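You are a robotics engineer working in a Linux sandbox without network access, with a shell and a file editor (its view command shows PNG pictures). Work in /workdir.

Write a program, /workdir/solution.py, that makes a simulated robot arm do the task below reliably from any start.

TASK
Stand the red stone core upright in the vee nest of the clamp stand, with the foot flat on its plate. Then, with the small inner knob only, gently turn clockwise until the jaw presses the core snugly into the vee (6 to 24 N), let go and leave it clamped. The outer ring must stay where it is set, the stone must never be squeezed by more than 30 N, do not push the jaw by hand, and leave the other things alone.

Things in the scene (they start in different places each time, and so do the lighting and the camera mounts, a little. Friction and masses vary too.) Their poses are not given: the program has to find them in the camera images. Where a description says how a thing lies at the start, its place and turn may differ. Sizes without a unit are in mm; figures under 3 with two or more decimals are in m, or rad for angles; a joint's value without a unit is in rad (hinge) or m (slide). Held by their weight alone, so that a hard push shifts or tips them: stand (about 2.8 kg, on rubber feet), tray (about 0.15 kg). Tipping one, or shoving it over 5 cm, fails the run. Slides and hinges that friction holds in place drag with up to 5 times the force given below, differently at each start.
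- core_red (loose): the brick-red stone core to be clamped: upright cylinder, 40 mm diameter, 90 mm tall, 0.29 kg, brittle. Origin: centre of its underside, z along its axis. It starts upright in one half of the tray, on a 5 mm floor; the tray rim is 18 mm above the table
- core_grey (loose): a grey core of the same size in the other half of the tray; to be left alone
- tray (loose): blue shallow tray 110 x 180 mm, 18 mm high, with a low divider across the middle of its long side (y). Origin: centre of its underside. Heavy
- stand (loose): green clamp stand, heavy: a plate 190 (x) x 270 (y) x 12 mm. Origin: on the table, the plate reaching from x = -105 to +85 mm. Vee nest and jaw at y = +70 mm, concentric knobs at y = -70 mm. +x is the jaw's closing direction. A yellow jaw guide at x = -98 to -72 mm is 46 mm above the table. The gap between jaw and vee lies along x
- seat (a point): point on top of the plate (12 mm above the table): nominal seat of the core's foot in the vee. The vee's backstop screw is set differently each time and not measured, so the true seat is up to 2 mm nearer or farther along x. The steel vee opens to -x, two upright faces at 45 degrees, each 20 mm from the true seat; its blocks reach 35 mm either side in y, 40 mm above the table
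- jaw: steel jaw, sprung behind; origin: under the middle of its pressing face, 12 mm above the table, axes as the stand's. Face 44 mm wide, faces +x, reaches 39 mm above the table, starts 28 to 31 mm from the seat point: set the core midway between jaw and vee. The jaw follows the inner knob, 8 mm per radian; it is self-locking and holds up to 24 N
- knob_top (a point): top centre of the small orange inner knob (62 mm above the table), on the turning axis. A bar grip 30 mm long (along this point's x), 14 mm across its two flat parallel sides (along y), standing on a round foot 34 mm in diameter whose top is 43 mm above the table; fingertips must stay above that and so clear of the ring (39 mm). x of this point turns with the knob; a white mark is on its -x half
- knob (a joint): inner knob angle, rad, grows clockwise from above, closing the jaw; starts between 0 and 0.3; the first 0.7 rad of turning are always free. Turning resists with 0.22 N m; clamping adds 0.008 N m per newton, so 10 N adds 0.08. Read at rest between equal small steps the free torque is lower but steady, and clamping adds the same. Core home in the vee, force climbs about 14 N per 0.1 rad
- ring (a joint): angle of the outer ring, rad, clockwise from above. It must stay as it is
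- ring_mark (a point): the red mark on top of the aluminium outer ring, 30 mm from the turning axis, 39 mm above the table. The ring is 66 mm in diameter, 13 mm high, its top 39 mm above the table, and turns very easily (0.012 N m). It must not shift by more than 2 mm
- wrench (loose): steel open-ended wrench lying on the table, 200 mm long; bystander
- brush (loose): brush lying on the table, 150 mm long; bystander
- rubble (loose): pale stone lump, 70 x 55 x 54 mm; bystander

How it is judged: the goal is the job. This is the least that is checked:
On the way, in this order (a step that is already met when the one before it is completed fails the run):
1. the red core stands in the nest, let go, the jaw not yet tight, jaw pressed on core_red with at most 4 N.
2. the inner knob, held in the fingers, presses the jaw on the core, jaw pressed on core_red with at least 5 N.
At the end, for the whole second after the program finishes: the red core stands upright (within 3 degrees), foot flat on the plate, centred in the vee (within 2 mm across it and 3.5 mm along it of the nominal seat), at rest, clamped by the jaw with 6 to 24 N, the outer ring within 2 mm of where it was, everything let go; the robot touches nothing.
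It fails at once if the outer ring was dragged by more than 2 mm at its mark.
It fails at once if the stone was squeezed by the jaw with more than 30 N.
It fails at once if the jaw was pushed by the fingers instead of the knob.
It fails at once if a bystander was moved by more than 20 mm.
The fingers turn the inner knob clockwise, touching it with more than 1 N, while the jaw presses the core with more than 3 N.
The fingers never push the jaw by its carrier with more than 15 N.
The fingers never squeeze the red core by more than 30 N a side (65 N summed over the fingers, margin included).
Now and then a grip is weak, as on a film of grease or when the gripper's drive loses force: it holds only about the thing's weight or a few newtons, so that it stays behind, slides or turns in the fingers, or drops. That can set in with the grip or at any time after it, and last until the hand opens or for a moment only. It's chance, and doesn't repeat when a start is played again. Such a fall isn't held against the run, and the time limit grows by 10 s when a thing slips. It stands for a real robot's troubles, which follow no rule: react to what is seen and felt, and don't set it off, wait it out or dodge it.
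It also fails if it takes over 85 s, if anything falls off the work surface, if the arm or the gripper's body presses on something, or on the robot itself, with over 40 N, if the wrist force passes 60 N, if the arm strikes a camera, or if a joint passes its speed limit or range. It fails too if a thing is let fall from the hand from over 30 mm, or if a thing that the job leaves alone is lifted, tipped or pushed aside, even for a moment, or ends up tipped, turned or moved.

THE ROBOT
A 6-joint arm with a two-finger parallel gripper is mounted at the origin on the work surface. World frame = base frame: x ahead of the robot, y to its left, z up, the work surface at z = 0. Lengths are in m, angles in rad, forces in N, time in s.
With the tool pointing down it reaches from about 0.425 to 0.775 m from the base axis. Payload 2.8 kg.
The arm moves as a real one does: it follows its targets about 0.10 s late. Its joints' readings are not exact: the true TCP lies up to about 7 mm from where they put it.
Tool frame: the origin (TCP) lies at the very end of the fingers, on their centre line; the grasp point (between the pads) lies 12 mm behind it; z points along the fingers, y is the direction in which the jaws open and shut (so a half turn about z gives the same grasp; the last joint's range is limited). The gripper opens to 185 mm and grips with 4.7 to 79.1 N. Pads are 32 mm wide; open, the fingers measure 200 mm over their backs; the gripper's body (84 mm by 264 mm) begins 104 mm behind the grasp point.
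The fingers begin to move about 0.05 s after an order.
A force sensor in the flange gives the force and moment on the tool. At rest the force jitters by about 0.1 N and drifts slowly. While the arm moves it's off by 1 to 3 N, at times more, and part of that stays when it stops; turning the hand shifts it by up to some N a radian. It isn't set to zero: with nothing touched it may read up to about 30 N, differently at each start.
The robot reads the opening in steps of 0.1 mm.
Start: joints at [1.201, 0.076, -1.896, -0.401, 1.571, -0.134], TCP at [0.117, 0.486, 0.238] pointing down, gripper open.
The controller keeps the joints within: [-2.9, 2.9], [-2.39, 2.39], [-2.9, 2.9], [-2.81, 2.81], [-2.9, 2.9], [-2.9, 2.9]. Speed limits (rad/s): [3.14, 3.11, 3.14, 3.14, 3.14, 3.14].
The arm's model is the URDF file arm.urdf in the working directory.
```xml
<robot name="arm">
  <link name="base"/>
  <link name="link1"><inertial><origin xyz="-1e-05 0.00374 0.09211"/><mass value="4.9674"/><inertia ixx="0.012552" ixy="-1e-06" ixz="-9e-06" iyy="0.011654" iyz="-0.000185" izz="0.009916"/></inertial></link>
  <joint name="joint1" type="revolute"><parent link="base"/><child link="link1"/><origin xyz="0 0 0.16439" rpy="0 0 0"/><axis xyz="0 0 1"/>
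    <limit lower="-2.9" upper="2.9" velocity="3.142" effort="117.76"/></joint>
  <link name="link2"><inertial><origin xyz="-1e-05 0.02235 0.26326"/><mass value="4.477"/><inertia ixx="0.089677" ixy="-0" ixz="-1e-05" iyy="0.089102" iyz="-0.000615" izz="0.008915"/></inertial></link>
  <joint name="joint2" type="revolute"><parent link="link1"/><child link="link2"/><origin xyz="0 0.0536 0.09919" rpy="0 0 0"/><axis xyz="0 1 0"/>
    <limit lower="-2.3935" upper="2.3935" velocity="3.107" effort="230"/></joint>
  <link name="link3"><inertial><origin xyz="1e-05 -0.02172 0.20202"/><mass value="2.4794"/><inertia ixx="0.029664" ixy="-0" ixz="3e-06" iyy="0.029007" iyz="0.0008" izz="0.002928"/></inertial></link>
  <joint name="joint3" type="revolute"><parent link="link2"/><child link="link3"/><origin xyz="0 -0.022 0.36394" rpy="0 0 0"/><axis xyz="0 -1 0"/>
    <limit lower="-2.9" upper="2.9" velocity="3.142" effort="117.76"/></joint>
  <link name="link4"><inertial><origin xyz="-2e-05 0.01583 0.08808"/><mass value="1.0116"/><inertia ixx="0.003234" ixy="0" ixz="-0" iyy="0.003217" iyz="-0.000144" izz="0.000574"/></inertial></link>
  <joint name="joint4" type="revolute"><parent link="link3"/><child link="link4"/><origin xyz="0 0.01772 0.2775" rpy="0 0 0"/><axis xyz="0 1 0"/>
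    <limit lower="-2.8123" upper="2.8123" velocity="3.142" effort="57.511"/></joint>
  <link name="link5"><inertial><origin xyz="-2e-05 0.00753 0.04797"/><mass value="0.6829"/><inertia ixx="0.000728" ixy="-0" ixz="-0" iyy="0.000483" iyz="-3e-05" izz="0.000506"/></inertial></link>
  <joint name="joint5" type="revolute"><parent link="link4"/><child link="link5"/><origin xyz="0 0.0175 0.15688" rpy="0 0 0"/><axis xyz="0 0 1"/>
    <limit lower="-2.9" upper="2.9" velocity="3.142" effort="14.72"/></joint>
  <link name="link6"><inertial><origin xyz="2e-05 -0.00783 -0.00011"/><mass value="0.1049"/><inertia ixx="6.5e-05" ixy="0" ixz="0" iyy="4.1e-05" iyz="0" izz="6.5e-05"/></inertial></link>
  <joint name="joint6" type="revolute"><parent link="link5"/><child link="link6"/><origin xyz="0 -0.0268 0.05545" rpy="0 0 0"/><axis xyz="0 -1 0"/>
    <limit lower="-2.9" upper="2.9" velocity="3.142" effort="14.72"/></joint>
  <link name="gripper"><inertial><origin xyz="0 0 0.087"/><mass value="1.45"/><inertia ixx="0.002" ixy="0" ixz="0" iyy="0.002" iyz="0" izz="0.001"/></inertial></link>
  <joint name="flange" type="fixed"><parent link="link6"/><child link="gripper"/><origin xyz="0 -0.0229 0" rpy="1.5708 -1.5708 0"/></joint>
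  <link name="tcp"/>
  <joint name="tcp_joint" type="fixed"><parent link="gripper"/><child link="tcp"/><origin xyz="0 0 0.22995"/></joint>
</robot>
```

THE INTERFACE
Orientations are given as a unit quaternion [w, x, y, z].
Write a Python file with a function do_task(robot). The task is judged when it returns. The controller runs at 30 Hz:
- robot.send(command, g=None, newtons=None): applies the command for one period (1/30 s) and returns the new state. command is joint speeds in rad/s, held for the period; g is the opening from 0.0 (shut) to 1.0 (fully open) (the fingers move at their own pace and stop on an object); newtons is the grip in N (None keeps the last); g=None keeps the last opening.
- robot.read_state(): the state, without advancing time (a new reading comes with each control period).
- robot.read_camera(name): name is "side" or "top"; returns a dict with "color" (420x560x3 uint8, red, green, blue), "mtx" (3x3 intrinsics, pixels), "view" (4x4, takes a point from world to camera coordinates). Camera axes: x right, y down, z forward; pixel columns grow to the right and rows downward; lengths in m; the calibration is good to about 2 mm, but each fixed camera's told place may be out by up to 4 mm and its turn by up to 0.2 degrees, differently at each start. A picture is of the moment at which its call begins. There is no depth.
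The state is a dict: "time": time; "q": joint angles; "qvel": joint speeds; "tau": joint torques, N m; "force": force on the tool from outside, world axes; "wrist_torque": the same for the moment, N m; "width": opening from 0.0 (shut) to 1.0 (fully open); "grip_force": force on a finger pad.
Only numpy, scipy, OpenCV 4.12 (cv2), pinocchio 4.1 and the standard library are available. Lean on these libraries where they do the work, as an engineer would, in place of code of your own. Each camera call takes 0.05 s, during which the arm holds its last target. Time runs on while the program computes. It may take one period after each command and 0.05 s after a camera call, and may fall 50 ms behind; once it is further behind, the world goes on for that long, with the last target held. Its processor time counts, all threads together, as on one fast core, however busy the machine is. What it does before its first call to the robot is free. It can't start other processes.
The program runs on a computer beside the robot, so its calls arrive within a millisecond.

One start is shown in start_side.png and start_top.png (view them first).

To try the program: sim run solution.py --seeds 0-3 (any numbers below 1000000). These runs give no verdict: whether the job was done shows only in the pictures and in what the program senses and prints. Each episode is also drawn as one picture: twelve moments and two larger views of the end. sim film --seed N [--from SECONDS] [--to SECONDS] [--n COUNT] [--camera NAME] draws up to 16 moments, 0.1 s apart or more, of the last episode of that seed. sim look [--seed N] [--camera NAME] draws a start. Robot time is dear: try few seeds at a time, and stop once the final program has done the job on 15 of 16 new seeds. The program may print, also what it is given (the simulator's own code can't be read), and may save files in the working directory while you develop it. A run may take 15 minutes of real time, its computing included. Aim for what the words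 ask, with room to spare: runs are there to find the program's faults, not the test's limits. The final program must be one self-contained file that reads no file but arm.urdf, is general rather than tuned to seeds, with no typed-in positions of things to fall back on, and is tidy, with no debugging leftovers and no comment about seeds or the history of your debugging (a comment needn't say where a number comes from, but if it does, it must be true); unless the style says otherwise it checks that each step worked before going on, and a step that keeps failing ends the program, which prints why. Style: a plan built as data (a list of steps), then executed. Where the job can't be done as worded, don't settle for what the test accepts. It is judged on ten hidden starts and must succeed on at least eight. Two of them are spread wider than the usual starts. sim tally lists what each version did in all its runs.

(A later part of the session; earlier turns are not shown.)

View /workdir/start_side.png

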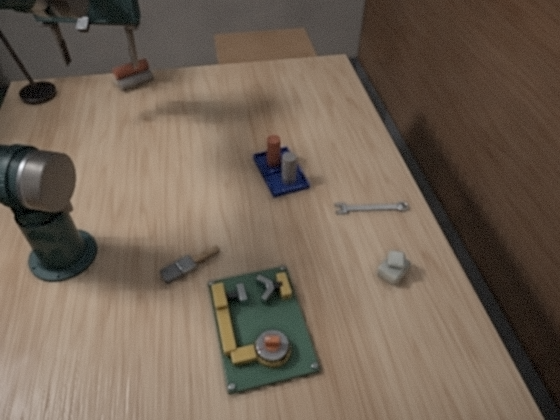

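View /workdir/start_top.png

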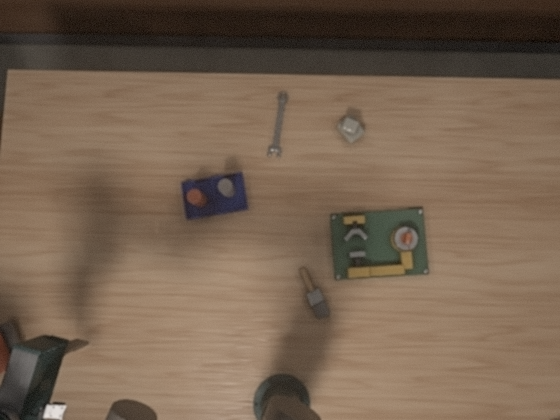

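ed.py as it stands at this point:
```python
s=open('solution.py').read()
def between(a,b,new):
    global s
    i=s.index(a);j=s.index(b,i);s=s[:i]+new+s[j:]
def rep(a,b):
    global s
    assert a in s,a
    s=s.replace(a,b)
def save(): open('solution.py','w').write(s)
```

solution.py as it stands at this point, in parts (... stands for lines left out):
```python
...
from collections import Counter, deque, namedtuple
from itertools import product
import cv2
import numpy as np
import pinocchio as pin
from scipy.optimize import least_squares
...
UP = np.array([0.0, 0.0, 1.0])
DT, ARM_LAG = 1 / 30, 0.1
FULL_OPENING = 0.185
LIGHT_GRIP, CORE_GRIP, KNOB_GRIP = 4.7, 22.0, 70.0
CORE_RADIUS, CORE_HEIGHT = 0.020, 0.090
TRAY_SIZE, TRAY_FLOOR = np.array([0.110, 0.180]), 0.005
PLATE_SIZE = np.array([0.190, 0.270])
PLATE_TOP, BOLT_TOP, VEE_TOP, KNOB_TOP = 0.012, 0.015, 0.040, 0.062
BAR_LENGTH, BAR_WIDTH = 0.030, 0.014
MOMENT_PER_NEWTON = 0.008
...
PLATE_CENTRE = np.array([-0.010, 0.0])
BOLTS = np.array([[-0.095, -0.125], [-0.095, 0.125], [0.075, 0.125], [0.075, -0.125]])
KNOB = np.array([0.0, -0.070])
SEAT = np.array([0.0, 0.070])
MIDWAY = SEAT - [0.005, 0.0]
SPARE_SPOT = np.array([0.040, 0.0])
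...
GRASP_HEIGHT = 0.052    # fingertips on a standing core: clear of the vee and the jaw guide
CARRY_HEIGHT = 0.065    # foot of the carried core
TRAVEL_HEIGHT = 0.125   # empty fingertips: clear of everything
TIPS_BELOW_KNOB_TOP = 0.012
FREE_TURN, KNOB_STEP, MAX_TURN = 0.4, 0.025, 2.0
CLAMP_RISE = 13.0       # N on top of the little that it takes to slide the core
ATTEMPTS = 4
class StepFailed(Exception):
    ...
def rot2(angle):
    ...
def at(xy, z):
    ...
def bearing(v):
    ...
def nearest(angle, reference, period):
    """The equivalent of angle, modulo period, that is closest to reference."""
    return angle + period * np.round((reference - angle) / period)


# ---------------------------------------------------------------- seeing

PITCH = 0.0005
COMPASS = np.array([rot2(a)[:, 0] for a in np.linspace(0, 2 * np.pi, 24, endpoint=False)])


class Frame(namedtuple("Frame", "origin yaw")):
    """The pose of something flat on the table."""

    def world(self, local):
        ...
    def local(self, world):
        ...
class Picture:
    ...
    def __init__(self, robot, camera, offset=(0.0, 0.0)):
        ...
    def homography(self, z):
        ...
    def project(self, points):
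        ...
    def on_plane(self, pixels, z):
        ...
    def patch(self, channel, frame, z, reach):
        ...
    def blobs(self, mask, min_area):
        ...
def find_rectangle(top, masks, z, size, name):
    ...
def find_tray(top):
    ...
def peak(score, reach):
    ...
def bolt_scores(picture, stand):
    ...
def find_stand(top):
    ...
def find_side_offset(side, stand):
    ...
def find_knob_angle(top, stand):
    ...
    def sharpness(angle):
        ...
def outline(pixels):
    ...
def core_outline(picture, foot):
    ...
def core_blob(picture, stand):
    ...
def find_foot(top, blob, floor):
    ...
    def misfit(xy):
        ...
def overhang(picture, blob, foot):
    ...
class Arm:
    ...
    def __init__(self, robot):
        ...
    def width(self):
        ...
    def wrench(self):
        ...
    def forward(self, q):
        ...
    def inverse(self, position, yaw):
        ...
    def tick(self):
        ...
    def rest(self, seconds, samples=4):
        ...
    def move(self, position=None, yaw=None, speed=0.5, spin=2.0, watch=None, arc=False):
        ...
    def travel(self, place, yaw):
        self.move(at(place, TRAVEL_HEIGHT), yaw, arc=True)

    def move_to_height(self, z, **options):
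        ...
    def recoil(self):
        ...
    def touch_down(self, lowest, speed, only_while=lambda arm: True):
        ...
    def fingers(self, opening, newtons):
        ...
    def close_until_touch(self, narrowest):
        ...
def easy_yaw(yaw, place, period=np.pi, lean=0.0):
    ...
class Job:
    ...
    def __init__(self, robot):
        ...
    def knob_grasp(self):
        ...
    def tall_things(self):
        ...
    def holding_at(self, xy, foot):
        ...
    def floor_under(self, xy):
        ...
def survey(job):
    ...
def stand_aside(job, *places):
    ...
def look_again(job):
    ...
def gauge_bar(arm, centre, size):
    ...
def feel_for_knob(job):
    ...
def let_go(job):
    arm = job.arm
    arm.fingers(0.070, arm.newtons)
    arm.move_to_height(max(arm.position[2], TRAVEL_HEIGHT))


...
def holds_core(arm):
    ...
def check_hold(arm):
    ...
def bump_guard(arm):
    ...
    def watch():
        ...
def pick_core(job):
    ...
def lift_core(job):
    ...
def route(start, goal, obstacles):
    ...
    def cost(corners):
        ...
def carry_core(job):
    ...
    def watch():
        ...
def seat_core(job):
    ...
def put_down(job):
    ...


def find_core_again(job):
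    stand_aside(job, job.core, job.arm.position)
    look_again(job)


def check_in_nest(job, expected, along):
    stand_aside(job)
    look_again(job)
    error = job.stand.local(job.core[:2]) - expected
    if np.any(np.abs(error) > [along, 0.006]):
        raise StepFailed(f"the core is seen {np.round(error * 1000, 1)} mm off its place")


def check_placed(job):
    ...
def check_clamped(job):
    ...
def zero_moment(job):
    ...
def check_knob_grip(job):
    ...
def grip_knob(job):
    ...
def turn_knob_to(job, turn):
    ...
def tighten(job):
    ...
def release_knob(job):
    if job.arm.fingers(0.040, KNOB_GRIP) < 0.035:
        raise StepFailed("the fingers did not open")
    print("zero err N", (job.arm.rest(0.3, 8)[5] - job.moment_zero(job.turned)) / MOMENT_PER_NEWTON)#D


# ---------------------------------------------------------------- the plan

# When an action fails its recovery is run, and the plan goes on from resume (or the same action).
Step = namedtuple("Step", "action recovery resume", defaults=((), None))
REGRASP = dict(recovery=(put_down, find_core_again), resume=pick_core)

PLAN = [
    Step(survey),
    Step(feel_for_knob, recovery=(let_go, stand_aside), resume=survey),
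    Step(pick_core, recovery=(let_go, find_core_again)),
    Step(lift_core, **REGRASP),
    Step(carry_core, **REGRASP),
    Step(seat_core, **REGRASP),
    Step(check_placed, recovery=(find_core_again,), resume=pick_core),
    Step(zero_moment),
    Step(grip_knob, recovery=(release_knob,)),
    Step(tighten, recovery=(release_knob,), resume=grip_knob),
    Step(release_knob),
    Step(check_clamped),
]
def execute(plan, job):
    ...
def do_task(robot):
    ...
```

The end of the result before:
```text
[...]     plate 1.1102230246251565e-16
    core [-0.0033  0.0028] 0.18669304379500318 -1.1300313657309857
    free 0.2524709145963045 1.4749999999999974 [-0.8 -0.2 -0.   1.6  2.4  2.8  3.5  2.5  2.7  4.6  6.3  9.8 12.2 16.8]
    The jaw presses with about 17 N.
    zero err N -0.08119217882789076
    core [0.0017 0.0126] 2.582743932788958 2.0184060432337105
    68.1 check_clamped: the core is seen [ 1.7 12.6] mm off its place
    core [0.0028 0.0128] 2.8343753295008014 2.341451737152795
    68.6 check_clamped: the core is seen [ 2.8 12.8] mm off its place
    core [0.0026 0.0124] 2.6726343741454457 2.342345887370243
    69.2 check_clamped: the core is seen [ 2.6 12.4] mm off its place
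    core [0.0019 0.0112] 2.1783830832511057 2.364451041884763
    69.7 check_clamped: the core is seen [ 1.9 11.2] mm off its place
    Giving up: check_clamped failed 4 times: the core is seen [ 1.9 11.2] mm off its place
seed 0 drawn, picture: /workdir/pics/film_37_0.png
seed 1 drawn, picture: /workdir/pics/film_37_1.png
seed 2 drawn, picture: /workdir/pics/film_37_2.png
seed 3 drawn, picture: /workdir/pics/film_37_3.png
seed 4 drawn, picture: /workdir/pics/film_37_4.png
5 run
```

```bash
cd /workdir; python3 - <<'E'
from ed import *
rep('''        self.move(at(place, TRAVEL_HEIGHT), yaw, arc=True)''','''        """Rise clear of everything, then go over to above place."""
        self.rise()
        self.move(at(place, TRAVEL_HEIGHT), yaw, arc=True)

    def rise(self):
        self.move_to_height(max(self.position[2], TRAVEL_HEIGHT))''')
rep('    arm.move_to_height(max(arm.position[2], TRAVEL_HEIGHT))','    arm.rise()')
save()
E
sim film --seed 1 --from 22.2 --to 24.4 --n 12 --camera side; python3 plot.py 1 19 26; cp z.png z2.png; python3 plot.py 2 50 60
```

View /workdir/pics/film_37_1.png

View /workdir/z.png

```text
picture: /workdir/pics/part_0_1.png
```

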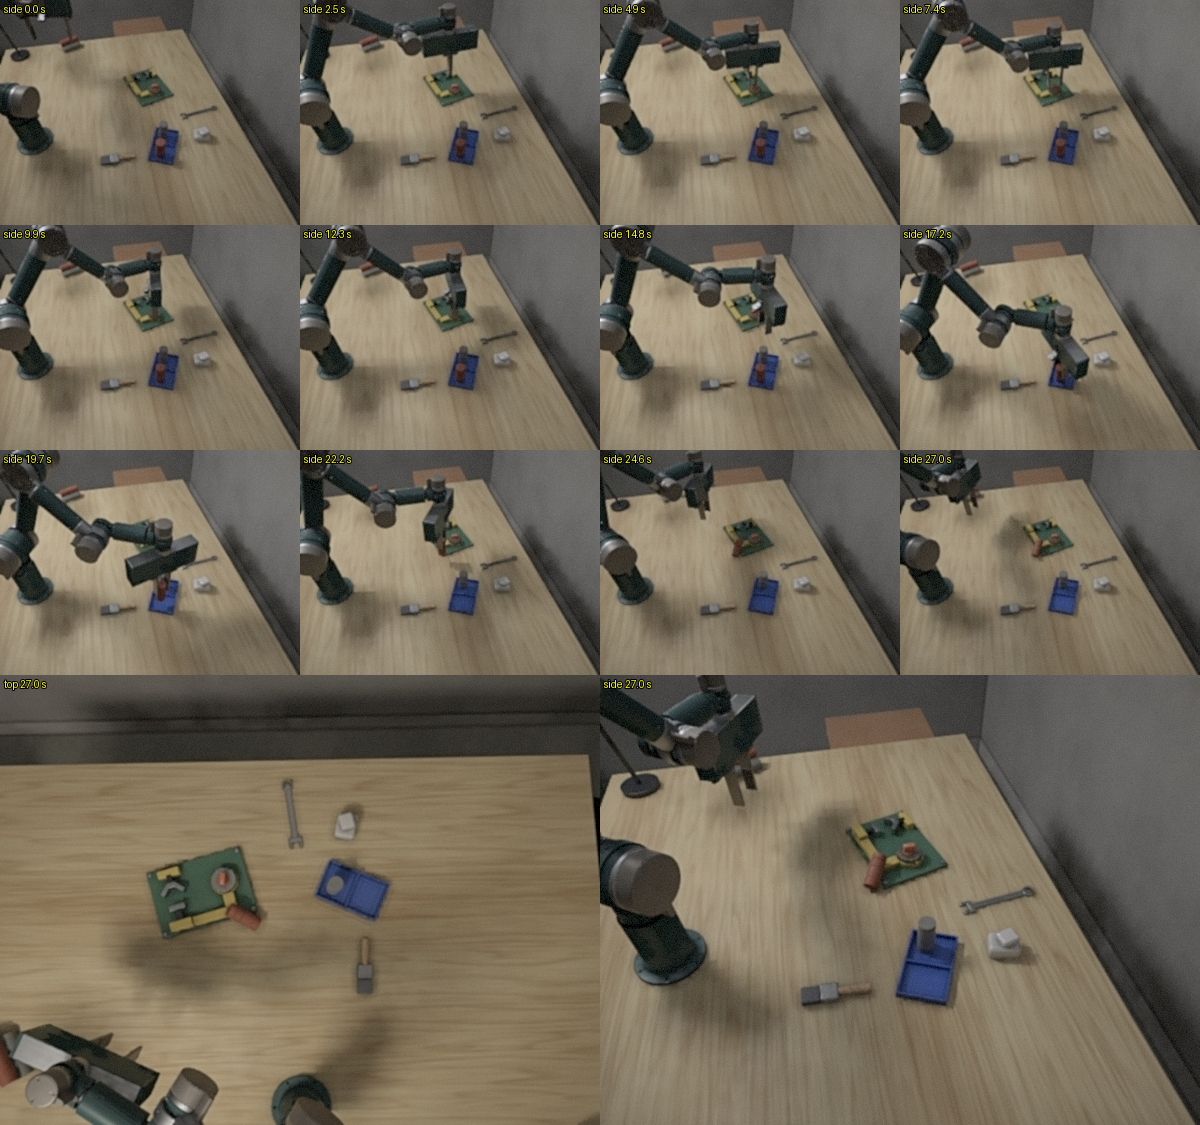

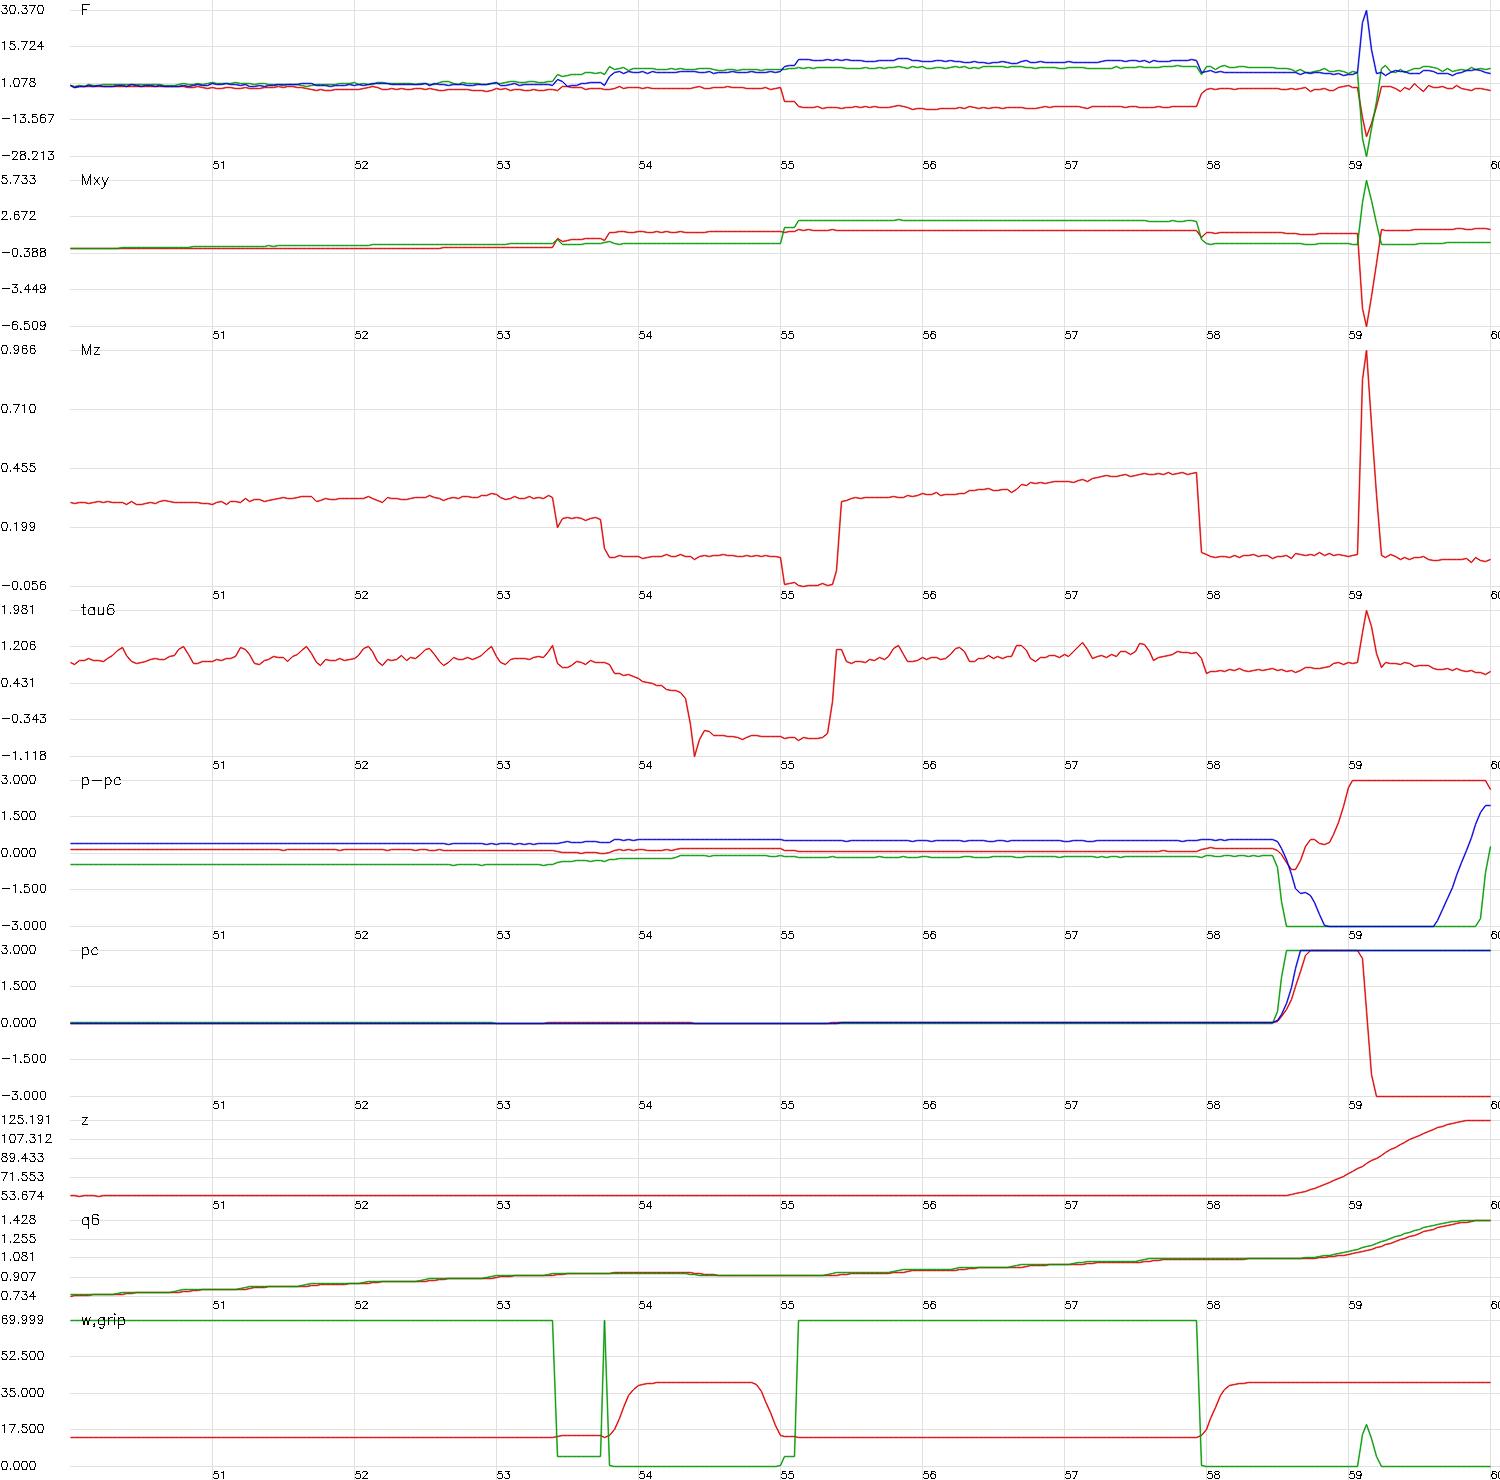

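```bash
cd /workdir; python3 - <<'E'
from ed import *
rep('stand_aside(job, job.core, job.arm.position)','stand_aside(job, job.core)')
rep('Step(check_placed, recovery=(find_core_again,)','Step(check_placed, recovery=(look_again,)')
rep('''    if np.any(np.abs(error) > [along, 0.006]):
        raise StepFailed(f"the core is seen {np.round(error * 1000, 1)} mm off its place")''','''    print(f"The core is seen {np.round(error * 1000, 1)} mm from its place.")
    if np.any(np.abs(error) > [along, 0.006]):
        raise StepFailed("the core is not where it belongs in the nest")''')
rep('''def check_in_nest(job, expected, along):
''','''def check_in_nest(job, expected, along):
    """Catches gross errors only: the camera places the core to within about 3 mm."""
''')
rep('PITCH = 0.0005\n','PITCH = 0.0005          # spacing of the samples in a rectified patch\n')
save()
E
cp solution.py debug_version.py; sed -i '/#D$/d' solution.py; cat solution.py; sim run solution.py --seeds 100-103
```

```text
"""Stand the red core in the vee nest and clamp it with the inner knob.

The top camera gives the layout. Camera and arm disagree by more than the nest's
clearance, so the fingers first feel for the knob and the difference is applied to
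everything seen. The clamping force is read from the wrist moment between small
turns of the knob. The job is the list PLAN at the end of the file.
"""
from collections import Counter, deque, namedtuple
from itertools import product

import cv2
import numpy as np
import pinocchio as pin
from scipy.optimize import least_squares

cv2.setNumThreads(1)

UP = np.array([0.0, 0.0, 1.0])
DT, ARM_LAG = 1 / 30, 0.1
FULL_OPENING = 0.185
LIGHT_GRIP, CORE_GRIP, KNOB_GRIP = 4.7, 22.0, 70.0

CORE_RADIUS, CORE_HEIGHT = 0.020, 0.090
TRAY_SIZE, TRAY_FLOOR = np.array([0.110, 0.180]), 0.005
PLATE_SIZE = np.array([0.190, 0.270])
PLATE_TOP, BOLT_TOP, VEE_TOP, KNOB_TOP = 0.012, 0.015, 0.040, 0.062
BAR_LENGTH, BAR_WIDTH = 0.030, 0.014
MOMENT_PER_NEWTON = 0.008

# Places in the stand's own frame.
PLATE_CENTRE = np.array([-0.010, 0.0])
BOLTS = np.array([[-0.095, -0.125], [-0.095, 0.125], [0.075, 0.125], [0.075, -0.125]])
KNOB = np.array([0.0, -0.070])
SEAT = np.array([0.0, 0.070])
MIDWAY = SEAT - [0.005, 0.0]
SPARE_SPOT = np.array([0.040, 0.0])

# Heights above the table.
GRASP_HEIGHT = 0.052    # fingertips on a standing core: clear of the vee and the jaw guide
CARRY_HEIGHT = 0.065    # foot of the carried core
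TRAVEL_HEIGHT = 0.125   # empty fingertips: clear of everything
TIPS_BELOW_KNOB_TOP = 0.012

FREE_TURN, KNOB_STEP, MAX_TURN = 0.4, 0.025, 2.0
CLAMP_RISE = 13.0       # N on top of the little that it takes to slide the core
ATTEMPTS = 4


class StepFailed(Exception):
    """A step's own check showed that it did not work."""


def rot2(angle):
    c, s = np.cos(angle), np.sin(angle)
    return np.array([[c, -s], [s, c]])


def at(xy, z):
    return np.array([xy[0], xy[1], z])


def bearing(v):
    return np.arctan2(v[1], v[0])


def nearest(angle, reference, period):
    """The equivalent of angle, modulo period, that is closest to reference."""
    return angle + period * np.round((reference - angle) / period)


# ---------------------------------------------------------------- seeing

PITCH = 0.0005          # spacing of the samples in a rectified patch
COMPASS = np.array([rot2(a)[:, 0] for a in np.linspace(0, 2 * np.pi, 24, endpoint=False)])


class Frame(namedtuple("Frame", "origin yaw")):
    """The pose of something flat on the table."""

    def world(self, local):
        return self.origin + np.asarray(local) @ rot2(self.yaw).T

    def local(self, world):
        return (np.asarray(world) - self.origin) @ rot2(self.yaw)


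class Picture:
    """A few averaged frames, with colour ratios that do not depend on shading."""

    def __init__(self, robot, camera, offset=(0.0, 0.0)):
        shots = [robot.read_camera(camera) for _ in range(4)]
        self.rgb = np.mean([shot["color"] for shot in shots], axis=0, dtype=np.float32)
        self.projection = np.array(shots[0]["mtx"]) @ np.array(shots[0]["view"])[:3]
        self.projection[:2] += np.outer(offset, self.projection[2])
        red, green, blue = cv2.split(np.log(self.rgb + 4))
        self.redness, self.yellowness = red - green, green - blue
        self.redness -= np.median(self.redness[120:330:3, 130:430:3])
        self.yellowness -= np.median(self.yellowness[120:330:3, 130:430:3])

    def homography(self, z):
        p = self.projection
        return np.c_[p[:, :2], p[:, 2] * z + p[:, 3]]

    def project(self, points):
        image = np.asarray(points) @ self.projection[:, :3].T + self.projection[:, 3]
        return image[..., :2] / image[..., 2:]

    def on_plane(self, pixels, z):
        pixels = np.array(pixels, float).reshape(-1, 1, 2)
        return cv2.perspectiveTransform(pixels, np.linalg.inv(self.homography(z)))[:, 0]

    def patch(self, channel, frame, z, reach):
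        """A square of the plane at height z around frame, resampled every PITCH."""
        half, grid = round(reach / PITCH), np.eye(3)
        grid[:2, :2] = rot2(frame.yaw) * PITCH
        grid[:2, 2] = frame.world([-half * PITCH] * 2)
        return cv2.warpPerspective(channel, self.homography(z) @ grid, (2 * half + 1,) * 2,
                                   flags=cv2.INTER_CUBIC | cv2.WARP_INVERSE_MAP)

    def blobs(self, mask, min_area):
        """Pixel lists of the mask's regions in front of the robot, largest first."""
        _, labels, stats, centres = cv2.connectedComponentsWithStats(mask.astype(np.uint8))
        ground, areas = self.on_plane(centres, 0.03), stats[:, cv2.CC_STAT_AREA]
        reach = np.hypot(*ground.T)
        wanted = (areas >= min_area) & (reach > 0.3) & (reach < 0.88) & (np.abs(bearing(ground.T)) < 1.1)
        return [cv2.findNonZero((labels == k).astype(np.uint8))[:, 0]
                for k in np.argsort(-areas) if k and wanted[k]]


def find_rectangle(top, masks, z, size, name):
    """Centre and turn (x along the short side) of the region that best fits a known rectangle."""
    best, best_error = None, 0.02
    for mask in masks:
        mask = cv2.morphologyEx(mask.astype(np.uint8), cv2.MORPH_OPEN, np.ones((3, 3)))
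        for blob in top.blobs(cv2.morphologyEx(mask, cv2.MORPH_CLOSE, np.ones((13, 13))), 400):
            hull = top.on_plane(cv2.convexHull(blob), z)
            centre, sides, degrees = cv2.minAreaRect(np.float32(hull * 1000))
            error = np.abs(np.sort(sides) / 1000 - size).max()
            if error < best_error:
                yaw = np.radians(degrees - 90 * (sides[0] > sides[1]))
                best, best_error = Frame(np.array(centre) / 1000, yaw), error
    if best is None:
        raise StepFailed(f"the {name} is not in view")
    return best


def find_tray(top):
    blue = (top.yellowness < level for level in (-0.6, -0.45, -0.3))
    return find_rectangle(top, blue, 0.015, TRAY_SIZE, "tray")


def peak(score, reach):
    """Where a patch is highest within reach of its middle, relative to that middle."""
    middle, n = len(score) // 2, round(reach / PITCH)
    window = score[middle - n:middle + n + 1, middle - n:middle + n + 1]
    return (np.array(cv2.minMaxLoc(window)[3]) - n) * PITCH


def bolt_scores(picture, stand):
    """For each corner bolt, how much its surroundings look like a small bright spot."""
    blue = np.sqrt(picture.rgb[..., 2])
    patches = (picture.patch(blue, Frame(bolt, stand.yaw), BOLT_TOP, 0.03) for bolt in stand.world(BOLTS))
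    spots = (cv2.morphologyEx(p, cv2.MORPH_TOPHAT, np.ones((29, 29))) for p in patches)
    return [cv2.GaussianBlur(spot, (0, 0), 4) for spot in spots]


def find_stand(top):
    """The green plate, pointed by its yellow housings and refined on its corner bolts."""
    not_blue = cv2.erode(top.yellowness, np.ones((5, 5))) > -0.25
    green = ((top.redness < level) & not_blue for level in (-0.22, -0.15, -0.10))
    plate = find_rectangle(top, green, PLATE_TOP, PLATE_SIZE, "stand")
    yellow = np.array_split(top.patch(top.yellowness, plate, VEE_TOP, PLATE_SIZE[0] / 2), 5, axis=1)
    if yellow[0].mean() < yellow[-1].mean():
        plate = Frame(plate.origin, plate.yaw + np.pi)
    stand = Frame(plate.world(-PLATE_CENTRE), plate.yaw)
    stand = Frame(stand.world(peak(sum(bolt_scores(top, stand)), 0.010)), stand.yaw)
    seen = stand.world(BOLTS + [peak(score, 0.006) for score in bolt_scores(top, stand)])
    yaw = np.angle(np.vdot((BOLTS - PLATE_CENTRE) @ [1, 1j], seen @ [1, 1j]))
    stand = Frame(seen.mean(axis=0) - rot2(yaw) @ PLATE_CENTRE, yaw)
    if np.abs(stand.world(BOLTS) - seen).max() > 0.004:
        raise StepFailed("the stand's bolts do not match its plate")
    return stand


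def find_side_offset(side, stand):
    """Pixels by which the side camera sees the bolts off where the top camera puts them."""
    seen = stand.world(peak(sum(bolt_scores(side, stand)), 0.020))
    return side.project(at(seen, BOLT_TOP)) - side.project(at(stand.origin, BOLT_TOP))


def find_knob_angle(top, stand):
    """Clockwise angle of the bar: the direction in which its bright top is sharpest."""
    red = top.rgb[..., 0].copy()

    def sharpness(angle):
        bar = Frame(stand.world(KNOB), stand.yaw - angle)
        profile = top.patch(red, bar, KNOB_TOP, 0.011).mean(axis=1)
        return np.sum(np.diff(profile) ** 2)

    return max(np.linspace(0.0, 0.3, 16), key=sharpness)


def outline(pixels):
    """How far a set of pixels reaches in each direction of COMPASS."""
    return (pixels @ COMPASS.T).max(axis=0)


def core_outline(picture, foot):
    """The outline of a core that stands with the centre of its underside at foot."""
    rim = foot + np.pad(CORE_RADIUS * COMPASS, ((0, 0), (0, 1)))
    return outline(picture.project(np.r_[rim, rim + UP * CORE_HEIGHT]))


def core_blob(picture, stand):
    """The largest red region apart from the orange knob."""
    knob = [at(xy, z) for xy in stand.world(KNOB + 0.026 * COMPASS) for z in (VEE_TOP, KNOB_TOP)]
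    for level in (0.15, 0.09):
        mask = (picture.redness > level).astype(np.uint8)
        cv2.fillConvexPoly(mask, cv2.convexHull(np.int32(picture.project(knob).round())), 0)
        blobs = picture.blobs(cv2.morphologyEx(mask, cv2.MORPH_OPEN, np.ones((5, 5))), 80)
        if blobs:
            return blobs[0]
    raise StepFailed("the red core is not in view")


def find_foot(top, blob, floor):
    """The foot of a core standing at height floor: roughly by colour, then by its top rim."""
    def misfit(xy):
        error = core_outline(top, at(xy, floor)) - outline(blob)
        return error - error.mean()

    guess = top.on_plane(blob.mean(axis=0), floor + CORE_HEIGHT / 2)[0]
    rough = least_squares(misfit, guess, max_nfev=10).x
    face = top.patch(top.rgb.mean(axis=2), Frame(rough, 0.0), floor + CORE_HEIGHT, 0.03)
    slope = np.dstack(np.gradient(cv2.GaussianBlur(face, (0, 0), 1.5))[::-1])
    score = sum(np.roll(np.sqrt(np.abs(slope @ way)), -np.int32(np.round(way * CORE_RADIUS / PITCH)), (1, 0))
                for way in COMPASS)
    return at(rough + peak(score, 0.002), floor)


def overhang(picture, blob, foot):
    """Pixels by which the blob sticks out of a core standing at foot."""
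    return (outline(blob) - core_outline(picture, foot)).max()


# ---------------------------------------------------------------- moving and feeling

class Arm:
    """Cartesian control of the TCP, with the hand pointing down."""

    def __init__(self, robot):
        self.model = pin.buildModelFromUrdf("arm.urdf")
        self.data = self.model.createData()
        self.tcp = self.model.getFrameId("tcp")
        self.robot, self.state = robot, robot.read_state()
        self.q = np.array(self.state["q"])
        pose = self.forward(self.q)
        self.position, self.yaw = pose.translation.copy(), bearing(pose.rotation[:, 0])
        self.opening, self.newtons = FULL_OPENING, CORE_GRIP
        self.trail = deque(maxlen=8)

    @property
    def width(self):
        return self.state["width"] * FULL_OPENING

    @property
    def wrench(self):
        return np.r_[self.state["force"], self.state["wrist_torque"]]

    def forward(self, q):
        pin.framesForwardKinematics(self.model, self.data, q)
        return self.data.oMf[self.tcp].copy()

    def inverse(self, position, yaw):
        goal, q = pin.SE3(pin.rpy.rpyToMatrix(np.pi, 0.0, yaw), position), self.q.copy()
        for _ in range(3):
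            error = pin.log6(self.forward(q).actInv(goal)).vector
            q += np.linalg.solve(pin.computeFrameJacobian(self.model, self.data, q, self.tcp), error)
        return q

    def tick(self):
        """Command the present target for one period."""
        q = self.inverse(self.position, self.yaw)
        self.state = self.robot.send((q - self.q) / DT, self.opening / FULL_OPENING, self.newtons)
        self.q = q
        self.trail.append((self.position, self.yaw))

    def rest(self, seconds, samples=4):
        """Hold still; returns the mean wrench of the last few periods."""
        readings = []
        for _ in range(round(seconds / DT)):
            self.tick()
            readings.append(self.wrench)
        return np.mean(readings[-samples:], axis=0)

    def move(self, position=None, yaw=None, speed=0.5, spin=2.0, watch=None, arc=False):
        """A smooth move with the given peak speeds; watch is called each period.

        The path is straight, or with arc it curves round the base.
        """
        start = np.r_[self.position, self.yaw]
        end = np.r_[self.position if position is None else position, self.yaw if yaw is None else yaw]
        length, turn = np.linalg.norm(end[:3] - start[:3]), end[3] - start[3]
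        angle = max(abs(turn), abs(turn - bearing(end) + bearing(start)))
        seconds = max(np.pi / 2 * max(length / speed, angle / spin),
                      2.2 * np.sqrt(length), 0.7 * np.sqrt(angle))
        for phase in np.linspace(0, np.pi, int(seconds / DT) + 2)[1:]:
            share = (1 - np.cos(phase)) / 2
            target = (1 - share) * start + share * end
            if arc:
                radius = (1 - share) * np.hypot(*start[:2]) + share * np.hypot(*end[:2])
                target[:2] *= radius / np.hypot(*target[:2])
            self.position, self.yaw = target[:3], target[3]
            self.tick()
            if watch:
                watch()

    def travel(self, place, yaw):
        """Rise clear of everything, then go over to above place."""
        self.rise()
        self.move(at(place, TRAVEL_HEIGHT), yaw, arc=True)

    def rise(self):
        self.move_to_height(max(self.position[2], TRAVEL_HEIGHT))

    def move_to_height(self, z, **options):
        self.move(at(self.position, z), **options)

    def recoil(self):
        """Run the last few targets backwards, to get off something that was hit."""
        for self.position, self.yaw in list(self.trail)[::-1]:
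            self.tick()

    def touch_down(self, lowest, speed, only_while=lambda arm: True):
        """Sink until something pushes back; returns whether it did above lowest."""
        forces = [self.rest(0.3)[2]] * 12
        while self.position[2] > lowest and only_while(self):
            self.position = self.position - UP * speed * DT
            self.tick()
            forces.append(self.wrench[2])
            if forces[-1] - np.median(forces[-40:]) > 3.5:
                self.position = self.position + UP * speed * ARM_LAG
                self.tick()
                return True
        return False

    def fingers(self, opening, newtons):
        """Order the fingers and wait until they stand still; returns the width."""
        self.opening, self.newtons = opening, newtons
        self.rest(0.15)
        for _ in range(60):
            before = self.width
            self.rest(2 * DT)
            if abs(self.width - before) < 0.0003 or abs(self.width - opening) < 0.0015:
                break
        return self.width

    def close_until_touch(self, narrowest):
< truncated lines 359-390 >

    @property
    def knob_grasp(self):
        return at(self.stand.world(KNOB), KNOB_TOP - TIPS_BELOW_KNOB_TOP) + self.shift

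    @property
    def tall_things(self):
        return np.array([self.grey, self.stand.world(KNOB)])

    def holding_at(self, xy, foot):
        """The TCP target that puts the foot of the held core at this place and height."""
        return at(xy, foot + GRASP_HEIGHT - self.core[2]) + self.shift

    def floor_under(self, xy):
        if np.all(np.abs(self.stand.local(xy) - PLATE_CENTRE) < PLATE_SIZE / 2):
            return PLATE_TOP
        return TRAY_FLOOR if np.all(np.abs(self.tray.local(xy)) < TRAY_SIZE / 2) else 0.0


# ---------------------------------------------------------------- finding things

def survey(job):
    top, side = Picture(job.robot, "top"), Picture(job.robot, "side")
    job.stand, job.tray = find_stand(top), find_tray(top)
    job.core = find_foot(top, core_blob(top, job.stand), TRAY_FLOOR)
    if job.floor_under(job.core[:2]) != TRAY_FLOOR:
        raise StepFailed("the red core is not in the tray")
    half = np.sign(job.tray.local(job.core[:2])[1])
    job.grey = job.tray.world([0.0, -half * TRAY_SIZE[1] / 4])
    job.side_offset = find_side_offset(side, job.stand)
    job.bar_yaw = easy_yaw(job.stand.yaw - find_knob_angle(top, job.stand),
                           job.stand.world(KNOB), lean=MAX_TURN / 2)


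def stand_aside(job, *places):
    """Move the empty hand to where it hides neither the nest nor these places."""
    arm = job.arm
    angle = max(map(bearing, (job.stand.world(SEAT), *places))) + 0.6
    arm.travel(rot2(angle) @ [0.47, 0.0], angle + np.copysign(np.pi / 2, arm.yaw - angle))
    arm.rest(0.1)


def look_again(job):
    """Find the stand and the core afresh; the core has to be standing."""
    top, side = Picture(job.robot, "top"), Picture(job.robot, "side", job.side_offset)
    stand = find_stand(top)
    if np.abs(stand.world(BOLTS) - job.stand.world(BOLTS)).max() > 0.0015:
        job.bar_yaw += nearest(stand.yaw - job.stand.yaw, 0.0, 2 * np.pi)
        job.stand = stand
    blob = core_blob(top, job.stand)
    floor = job.floor_under(find_foot(top, blob, TRAY_FLOOR)[:2])
    job.core = find_foot(top, blob, floor)
    if max(overhang(top, blob, job.core), overhang(side, core_blob(side, job.stand), job.core)) > 4:
        raise StepFailed("the core is not standing flat on its foot")


def gauge_bar(arm, centre, size):
    """Touch two opposite faces of the bar with the fingers; returns the corrected centre."""
    direction = at(rot2(arm.yaw)[:, 1], 0.0)
    faces, offset = {}, 0.0
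    for _ in range(3):
        arm.move(centre + direction * offset)
        touch = arm.close_until_touch(size - 0.008)
        if touch is None:
            raise StepFailed("the fingers missed the knob")
        side = np.sign(touch)
        faces[side] = offset + touch
        arm.rest(0.15)
        if len(faces) == 2:
        if len(faces) == 2 and -0.003 < faces[1] - faces[-1] - size < 0.008:
            return centre + direction * (faces[1] + faces[-1]) / 2
        offset = faces[side] - side * (size / 2 - 0.003)
    raise StepFailed("the knob does not feel the size it should")


def feel_for_knob(job):
    """Touch the knob's top, ends and sides to learn how camera and arm disagree."""
    arm, seen = job.arm, at(job.stand.world(KNOB), KNOB_TOP)
    arm.opening = 0.0
    arm.travel(seen, job.bar_yaw - np.pi / 2)
    arm.move_to_height(KNOB_TOP + 0.011)
    if not arm.touch_down(KNOB_TOP - 0.012, 0.009):
        raise StepFailed("the top of the knob was not felt")
    centre = at(seen, arm.position[2] - TIPS_BELOW_KNOB_TOP)
    arm.move_to_height(arm.position[2] + 0.004)
    for yaw, size in ((job.bar_yaw - np.pi / 2, BAR_LENGTH), (job.bar_yaw, BAR_WIDTH)):
        arm.fingers(0.070, LIGHT_GRIP)
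        arm.move(centre, yaw)
        arm.opening = size + 0.032
        centre = gauge_bar(arm, centre, size)
    job.shift = centre + UP * TIPS_BELOW_KNOB_TOP - seen
    let_go(job)


def let_go(job):
    arm = job.arm
    arm.fingers(0.070, arm.newtons)
    arm.rise()


# ---------------------------------------------------------------- moving the core

def holds_core(arm):
    return abs(arm.width - 2 * CORE_RADIUS) < 0.003


def check_hold(arm):
    if not holds_core(arm):
        raise StepFailed("the core is not between the fingers")


def bump_guard(arm):
    """A watch for moves that are meant to touch nothing."""
    recent = deque([arm.wrench], maxlen=8)

    def watch():
        change = arm.wrench - recent[0]
        recent.append(arm.wrench)
        if change[2] > 10.0 or np.linalg.norm(change[3:5]) > 0.8:
            arm.recoil()
            raise StepFailed("the hand bumped into something")
    return watch


def pick_core(job):
    """Centre the core with a light pinch, then grip it a quarter turn further round."""
    arm, place = job.arm, job.core[:2]
    grasp = at(place, GRASP_HEIGHT) + job.shift
    neighbour = min(job.tall_things - place, key=np.linalg.norm)
    # Both grips keep the fingers off the neighbour; the second leaves the side camera its view.
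    yaw = easy_yaw(nearest(bearing(neighbour) + np.pi / 4, np.pi / 2, np.pi / 2), place)
    arm.opening = 0.070
    arm.travel(grasp, easy_yaw(yaw + np.pi / 2, place))
    arm.move(grasp, speed=0.1, watch=bump_guard(arm))
    arm.rest(0.2)
    arm.fingers(0.034, LIGHT_GRIP)
    check_hold(arm)
    arm.fingers(0.060, LIGHT_GRIP)
    arm.move(yaw=yaw)
    arm.fingers(0.034, LIGHT_GRIP)
    arm.fingers(0.0, CORE_GRIP)
    check_hold(arm)


def lift_core(job):
    """Lift, and see from the side that the foot has come up with the hand."""
    arm, place = job.arm, job.core[:2]
    arm.move(job.holding_at(place, CARRY_HEIGHT), speed=0.12, watch=lambda: check_hold(arm))
    arm.rest(0.2)
    side = Picture(job.robot, "side", job.side_offset)
    sags = np.linspace(0.0, CARRY_HEIGHT, 5)
    downward = COMPASS[:, 1].argmax()
    rows = [core_outline(side, at(place, CARRY_HEIGHT - sag))[downward] for sag in sags]
    sag = np.interp(core_blob(side, job.stand)[:, 1].max(), rows, sags)
    check_hold(arm)
    if sag > 0.010 or arm.state["grip_force"] < CORE_GRIP / 2:
        raise StepFailed("the core is slipping in the fingers")


def route(start, goal, obstacles):
    """The shortest path of up to three legs that does not pass over either obstacle."""
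    def cost(corners):
        path = np.array([start, *corners, goal])
        points = np.linspace(path[:-1], path[1:], 25).reshape(-1, 1, 2)
        gaps = np.linalg.norm(points - obstacles, axis=2).min(axis=0)
        return np.linalg.norm(np.diff(path, axis=0), axis=1).sum() + 100 * np.maximum(0.072 - gaps, 0).sum()

    first, second = ([p for p in obstacle + 0.09 * COMPASS[::2] if 0.40 < np.linalg.norm(p) < 0.75]
                     for obstacle in obstacles)
    options = [(), *zip(first + second), *product(first, second)]
    return [*min(options, key=cost), goal]


def carry_core(job):
    arm, bumped = job.arm, bump_guard(job.arm)

    def watch():
        check_hold(arm)
        bumped()

    corners = route(job.core[:2], job.stand.world(MIDWAY), job.tall_things)
    yaws = np.linspace(arm.yaw, easy_yaw(job.stand.yaw, corners[-1]), len(corners) + 1)[1:]
    for corner, yaw in zip(corners, yaws):
        arm.move(job.holding_at(corner, CARRY_HEIGHT), yaw, speed=0.25, watch=watch)


def seat_core(job):
    """Lower the core between jaw and vee until the plate carries it, and let go."""
    arm, place = job.arm, job.stand.world(MIDWAY)
    on_plate = job.holding_at(place, PLATE_TOP)[2]
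    arm.move(job.holding_at(place, VEE_TOP + 0.005), speed=0.05, watch=bump_guard(arm))
    if not arm.touch_down(on_plate + 0.003, 0.016):
        arm.touch_down(on_plate - 0.005, 0.006)
    check_hold(arm)
    if arm.position[2] - on_plate > VEE_TOP - PLATE_TOP - 0.006:
        arm.move_to_height(arm.position[2] + VEE_TOP, speed=0.12)
        arm.move(at(job.stand.world(SPARE_SPOT) + job.shift[:2], arm.position[2]), speed=0.12)
        raise StepFailed("the core did not go into the nest")
    let_go(job)


def put_down(job):
    """Stand the core on whatever is below, if it is still in the fingers, and let go."""
    arm = job.arm
    if holds_core(arm):
        arm.touch_down(job.holding_at(arm.position, -0.005)[2], 0.02, only_while=holds_core)
    let_go(job)


def find_core_again(job):
    stand_aside(job, job.core)
    look_again(job)


def check_in_nest(job, expected, along):
    """Catches gross errors only: the camera places the core to within about 3 mm."""
    stand_aside(job)
    look_again(job)
    error = job.stand.local(job.core[:2]) - expected
    print(f"The core is seen {np.round(error * 1000, 1)} mm from its place.")
    if np.any(np.abs(error) > [along, 0.006]):
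        raise StepFailed("the core is not where it belongs in the nest")


def check_placed(job):
    check_in_nest(job, MIDWAY, 0.011)


def check_clamped(job):
    check_in_nest(job, SEAT, 0.007)


# ---------------------------------------------------------------- turning the knob

def zero_moment(job):
    """The sensor's zero wanders as the hand turns: record it over the turn, empty-handed."""
    arm, samples = job.arm, []
    arm.travel(job.knob_grasp, job.bar_yaw - MAX_TURN)
    arm.rest(0.2)
    arm.move(yaw=job.bar_yaw, spin=1.6, watch=lambda: samples.append((arm.state["q"][5], arm.wrench[5])))
    angles, moments = np.transpose(samples)
    job.moment_zero = np.polynomial.Polynomial.fit(angles - arm.q[5], moments, 3)


def check_knob_grip(job):
    """Note how far the knob has come; fingers prised apart mean that it lags the hand."""
    arm = job.arm
    lag = max(arm.width - BAR_WIDTH, 0.0) / BAR_LENGTH
    job.turned = job.bar_yaw - arm.yaw - lag
    if lag > 0.015 or arm.state["grip_force"] < KNOB_GRIP / 2:
        raise StepFailed("the knob slipped in the fingers")


def grip_knob(job):
    arm = job.arm
    arm.opening = 0.040
    arm.move(at(job.knob_grasp, arm.position[2]), job.bar_yaw - job.turned)
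    arm.move(job.knob_grasp, speed=0.12, watch=bump_guard(arm))
    arm.rest(0.3)
    arm.fingers(BAR_WIDTH - 0.004, LIGHT_GRIP)
    if abs(arm.fingers(0.0, KNOB_GRIP) - BAR_WIDTH) > 0.001 or arm.state["grip_force"] < KNOB_GRIP / 2:
        raise StepFailed("the fingers are not firmly on the flats of the bar")


def turn_knob_to(job, turn):
    """Turn, come to rest and return the moment with which the knob resists."""
    job.arm.move(yaw=job.bar_yaw - turn, spin=0.6)
    moment = job.arm.rest(0.3, samples=5)[5] - job.moment_zero(turn)
    check_knob_grip(job)
    return moment


def tighten(job):
    """Turn in equal small steps until the moment has risen by that of the wanted force."""
    while job.turned < FREE_TURN - KNOB_STEP:
        turn_knob_to(job, min(job.turned + FREE_TURN / 2, FREE_TURN))
    while job.turned < MAX_TURN:
        job.moments.append(turn_knob_to(job, job.turned + KNOB_STEP))
        free = np.median(job.moments[-18:-6] if len(job.moments) > 10 else job.moments[:5])
        force = (job.moments[-1] - free) / MOMENT_PER_NEWTON
        if len(job.moments) >= 5 and force > CLAMP_RISE:
            print(f"The jaw presses with about {force:.0f} N.")
            return
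    raise StepFailed("the jaw met no resistance")


def release_knob(job):
    if job.arm.fingers(0.040, KNOB_GRIP) < 0.035:
        raise StepFailed("the fingers did not open")


# ---------------------------------------------------------------- the plan

# When an action fails its recovery is run, and the plan goes on from resume (or the same action).
Step = namedtuple("Step", "action recovery resume", defaults=((), None))
REGRASP = dict(recovery=(put_down, find_core_again), resume=pick_core)

PLAN = [
    Step(survey),
    Step(feel_for_knob, recovery=(let_go, stand_aside), resume=survey),
    Step(pick_core, recovery=(let_go, find_core_again)),
    Step(lift_core, **REGRASP),
    Step(carry_core, **REGRASP),
    Step(seat_core, **REGRASP),
    Step(check_placed, recovery=(look_again,), resume=pick_core),
    Step(zero_moment),
    Step(grip_knob, recovery=(release_knob,)),
    Step(tighten, recovery=(release_knob,), resume=grip_knob),
    Step(release_knob),
    Step(check_clamped),
]


def execute(plan, job):
    actions, failures, index = [step.action for step in plan], Counter(), 0
    while index < len(plan):
        step = plan[index]
        try:
            step.action(job)
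            index += 1
        except StepFailed as why:
            print(f"{step.action.__name__}: {why}")
            failures[index] += 1
            for action in step.recovery:
                action(job)
            if failures[index] == ATTEMPTS:
                raise StepFailed(f"{step.action.__name__} failed {ATTEMPTS} times: {why}") from why
            index = actions.index(step.resume or step.action)


def do_task(robot):
    try:
        execute(PLAN, Job(robot))
        print("Done: the core is clamped in the vee.")
    except StepFailed as why:
        print(f"Giving up: {why}")
seed 100: stopped at 0.00 s: the program stopped with an error, or used up its computing time (0.0 s)
  peaks (forces smoothed over 0.04 s; joint_speed as a share of its limit): {'wrist_N': 0.0, 'joint_speed': 0.0}
  printed:
    Traceback (most recent call last):
      File "/workdir/solution.py", line 460
        if len(faces) == 2 and -0.003 < faces[1] - faces[-1] - size < 0.008:
        ^^
    IndentationError: expected an indented block after 'if' statement on line 459
seed 101: stopped at 0.00 s: the program stopped with an error, or used up its computing time (0.0 s)
  peaks (forces smoothed over 0.04 s; joint_speed as a share of its limit): {'wrist_N': 0.0, 'joint_speed': 0.0}
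  printed:
    Traceback (most recent call last):
      File "/workdir/solution.py", line 460
        if len(faces) == 2 and -0.003 < faces[1] - faces[-1] - size < 0.008:
        ^^
    IndentationError: expected an indented block after 'if' statement on line 459
seed 102: stopped at 0.00 s: the program stopped with an error, or used up its computing time (0.0 s)
  peaks (forces smoothed over 0.04 s; joint_speed as a share of its limit): {'wrist_N': 0.0, 'joint_speed': 0.0}
  printed:
    Traceback (most recent call last):
      File "/workdir/solution.py", line 460
        if len(faces) == 2 and -0.003 < faces[1] - faces[-1] - size < 0.008:
        ^^
    IndentationError: expected an indented block after 'if' statement on line 459
seed 103: stopped at 0.00 s: the program stopped with an error, or used up its computing time (0.0 s)
  peaks (forces smoothed over 0.04 s; joint_speed as a share of its limit): {'wrist_N': 0.0, 'joint_speed': 0.0}
  printed:
    Traceback (most recent call last):
      File "/workdir/solution.py", line 460
        if len(faces) == 2 and -0.003 < faces[1] - faces[-1] - size < 0.008:
        ^^
    IndentationError: expected an indented block after 'if' statement on line 459
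4 run
```

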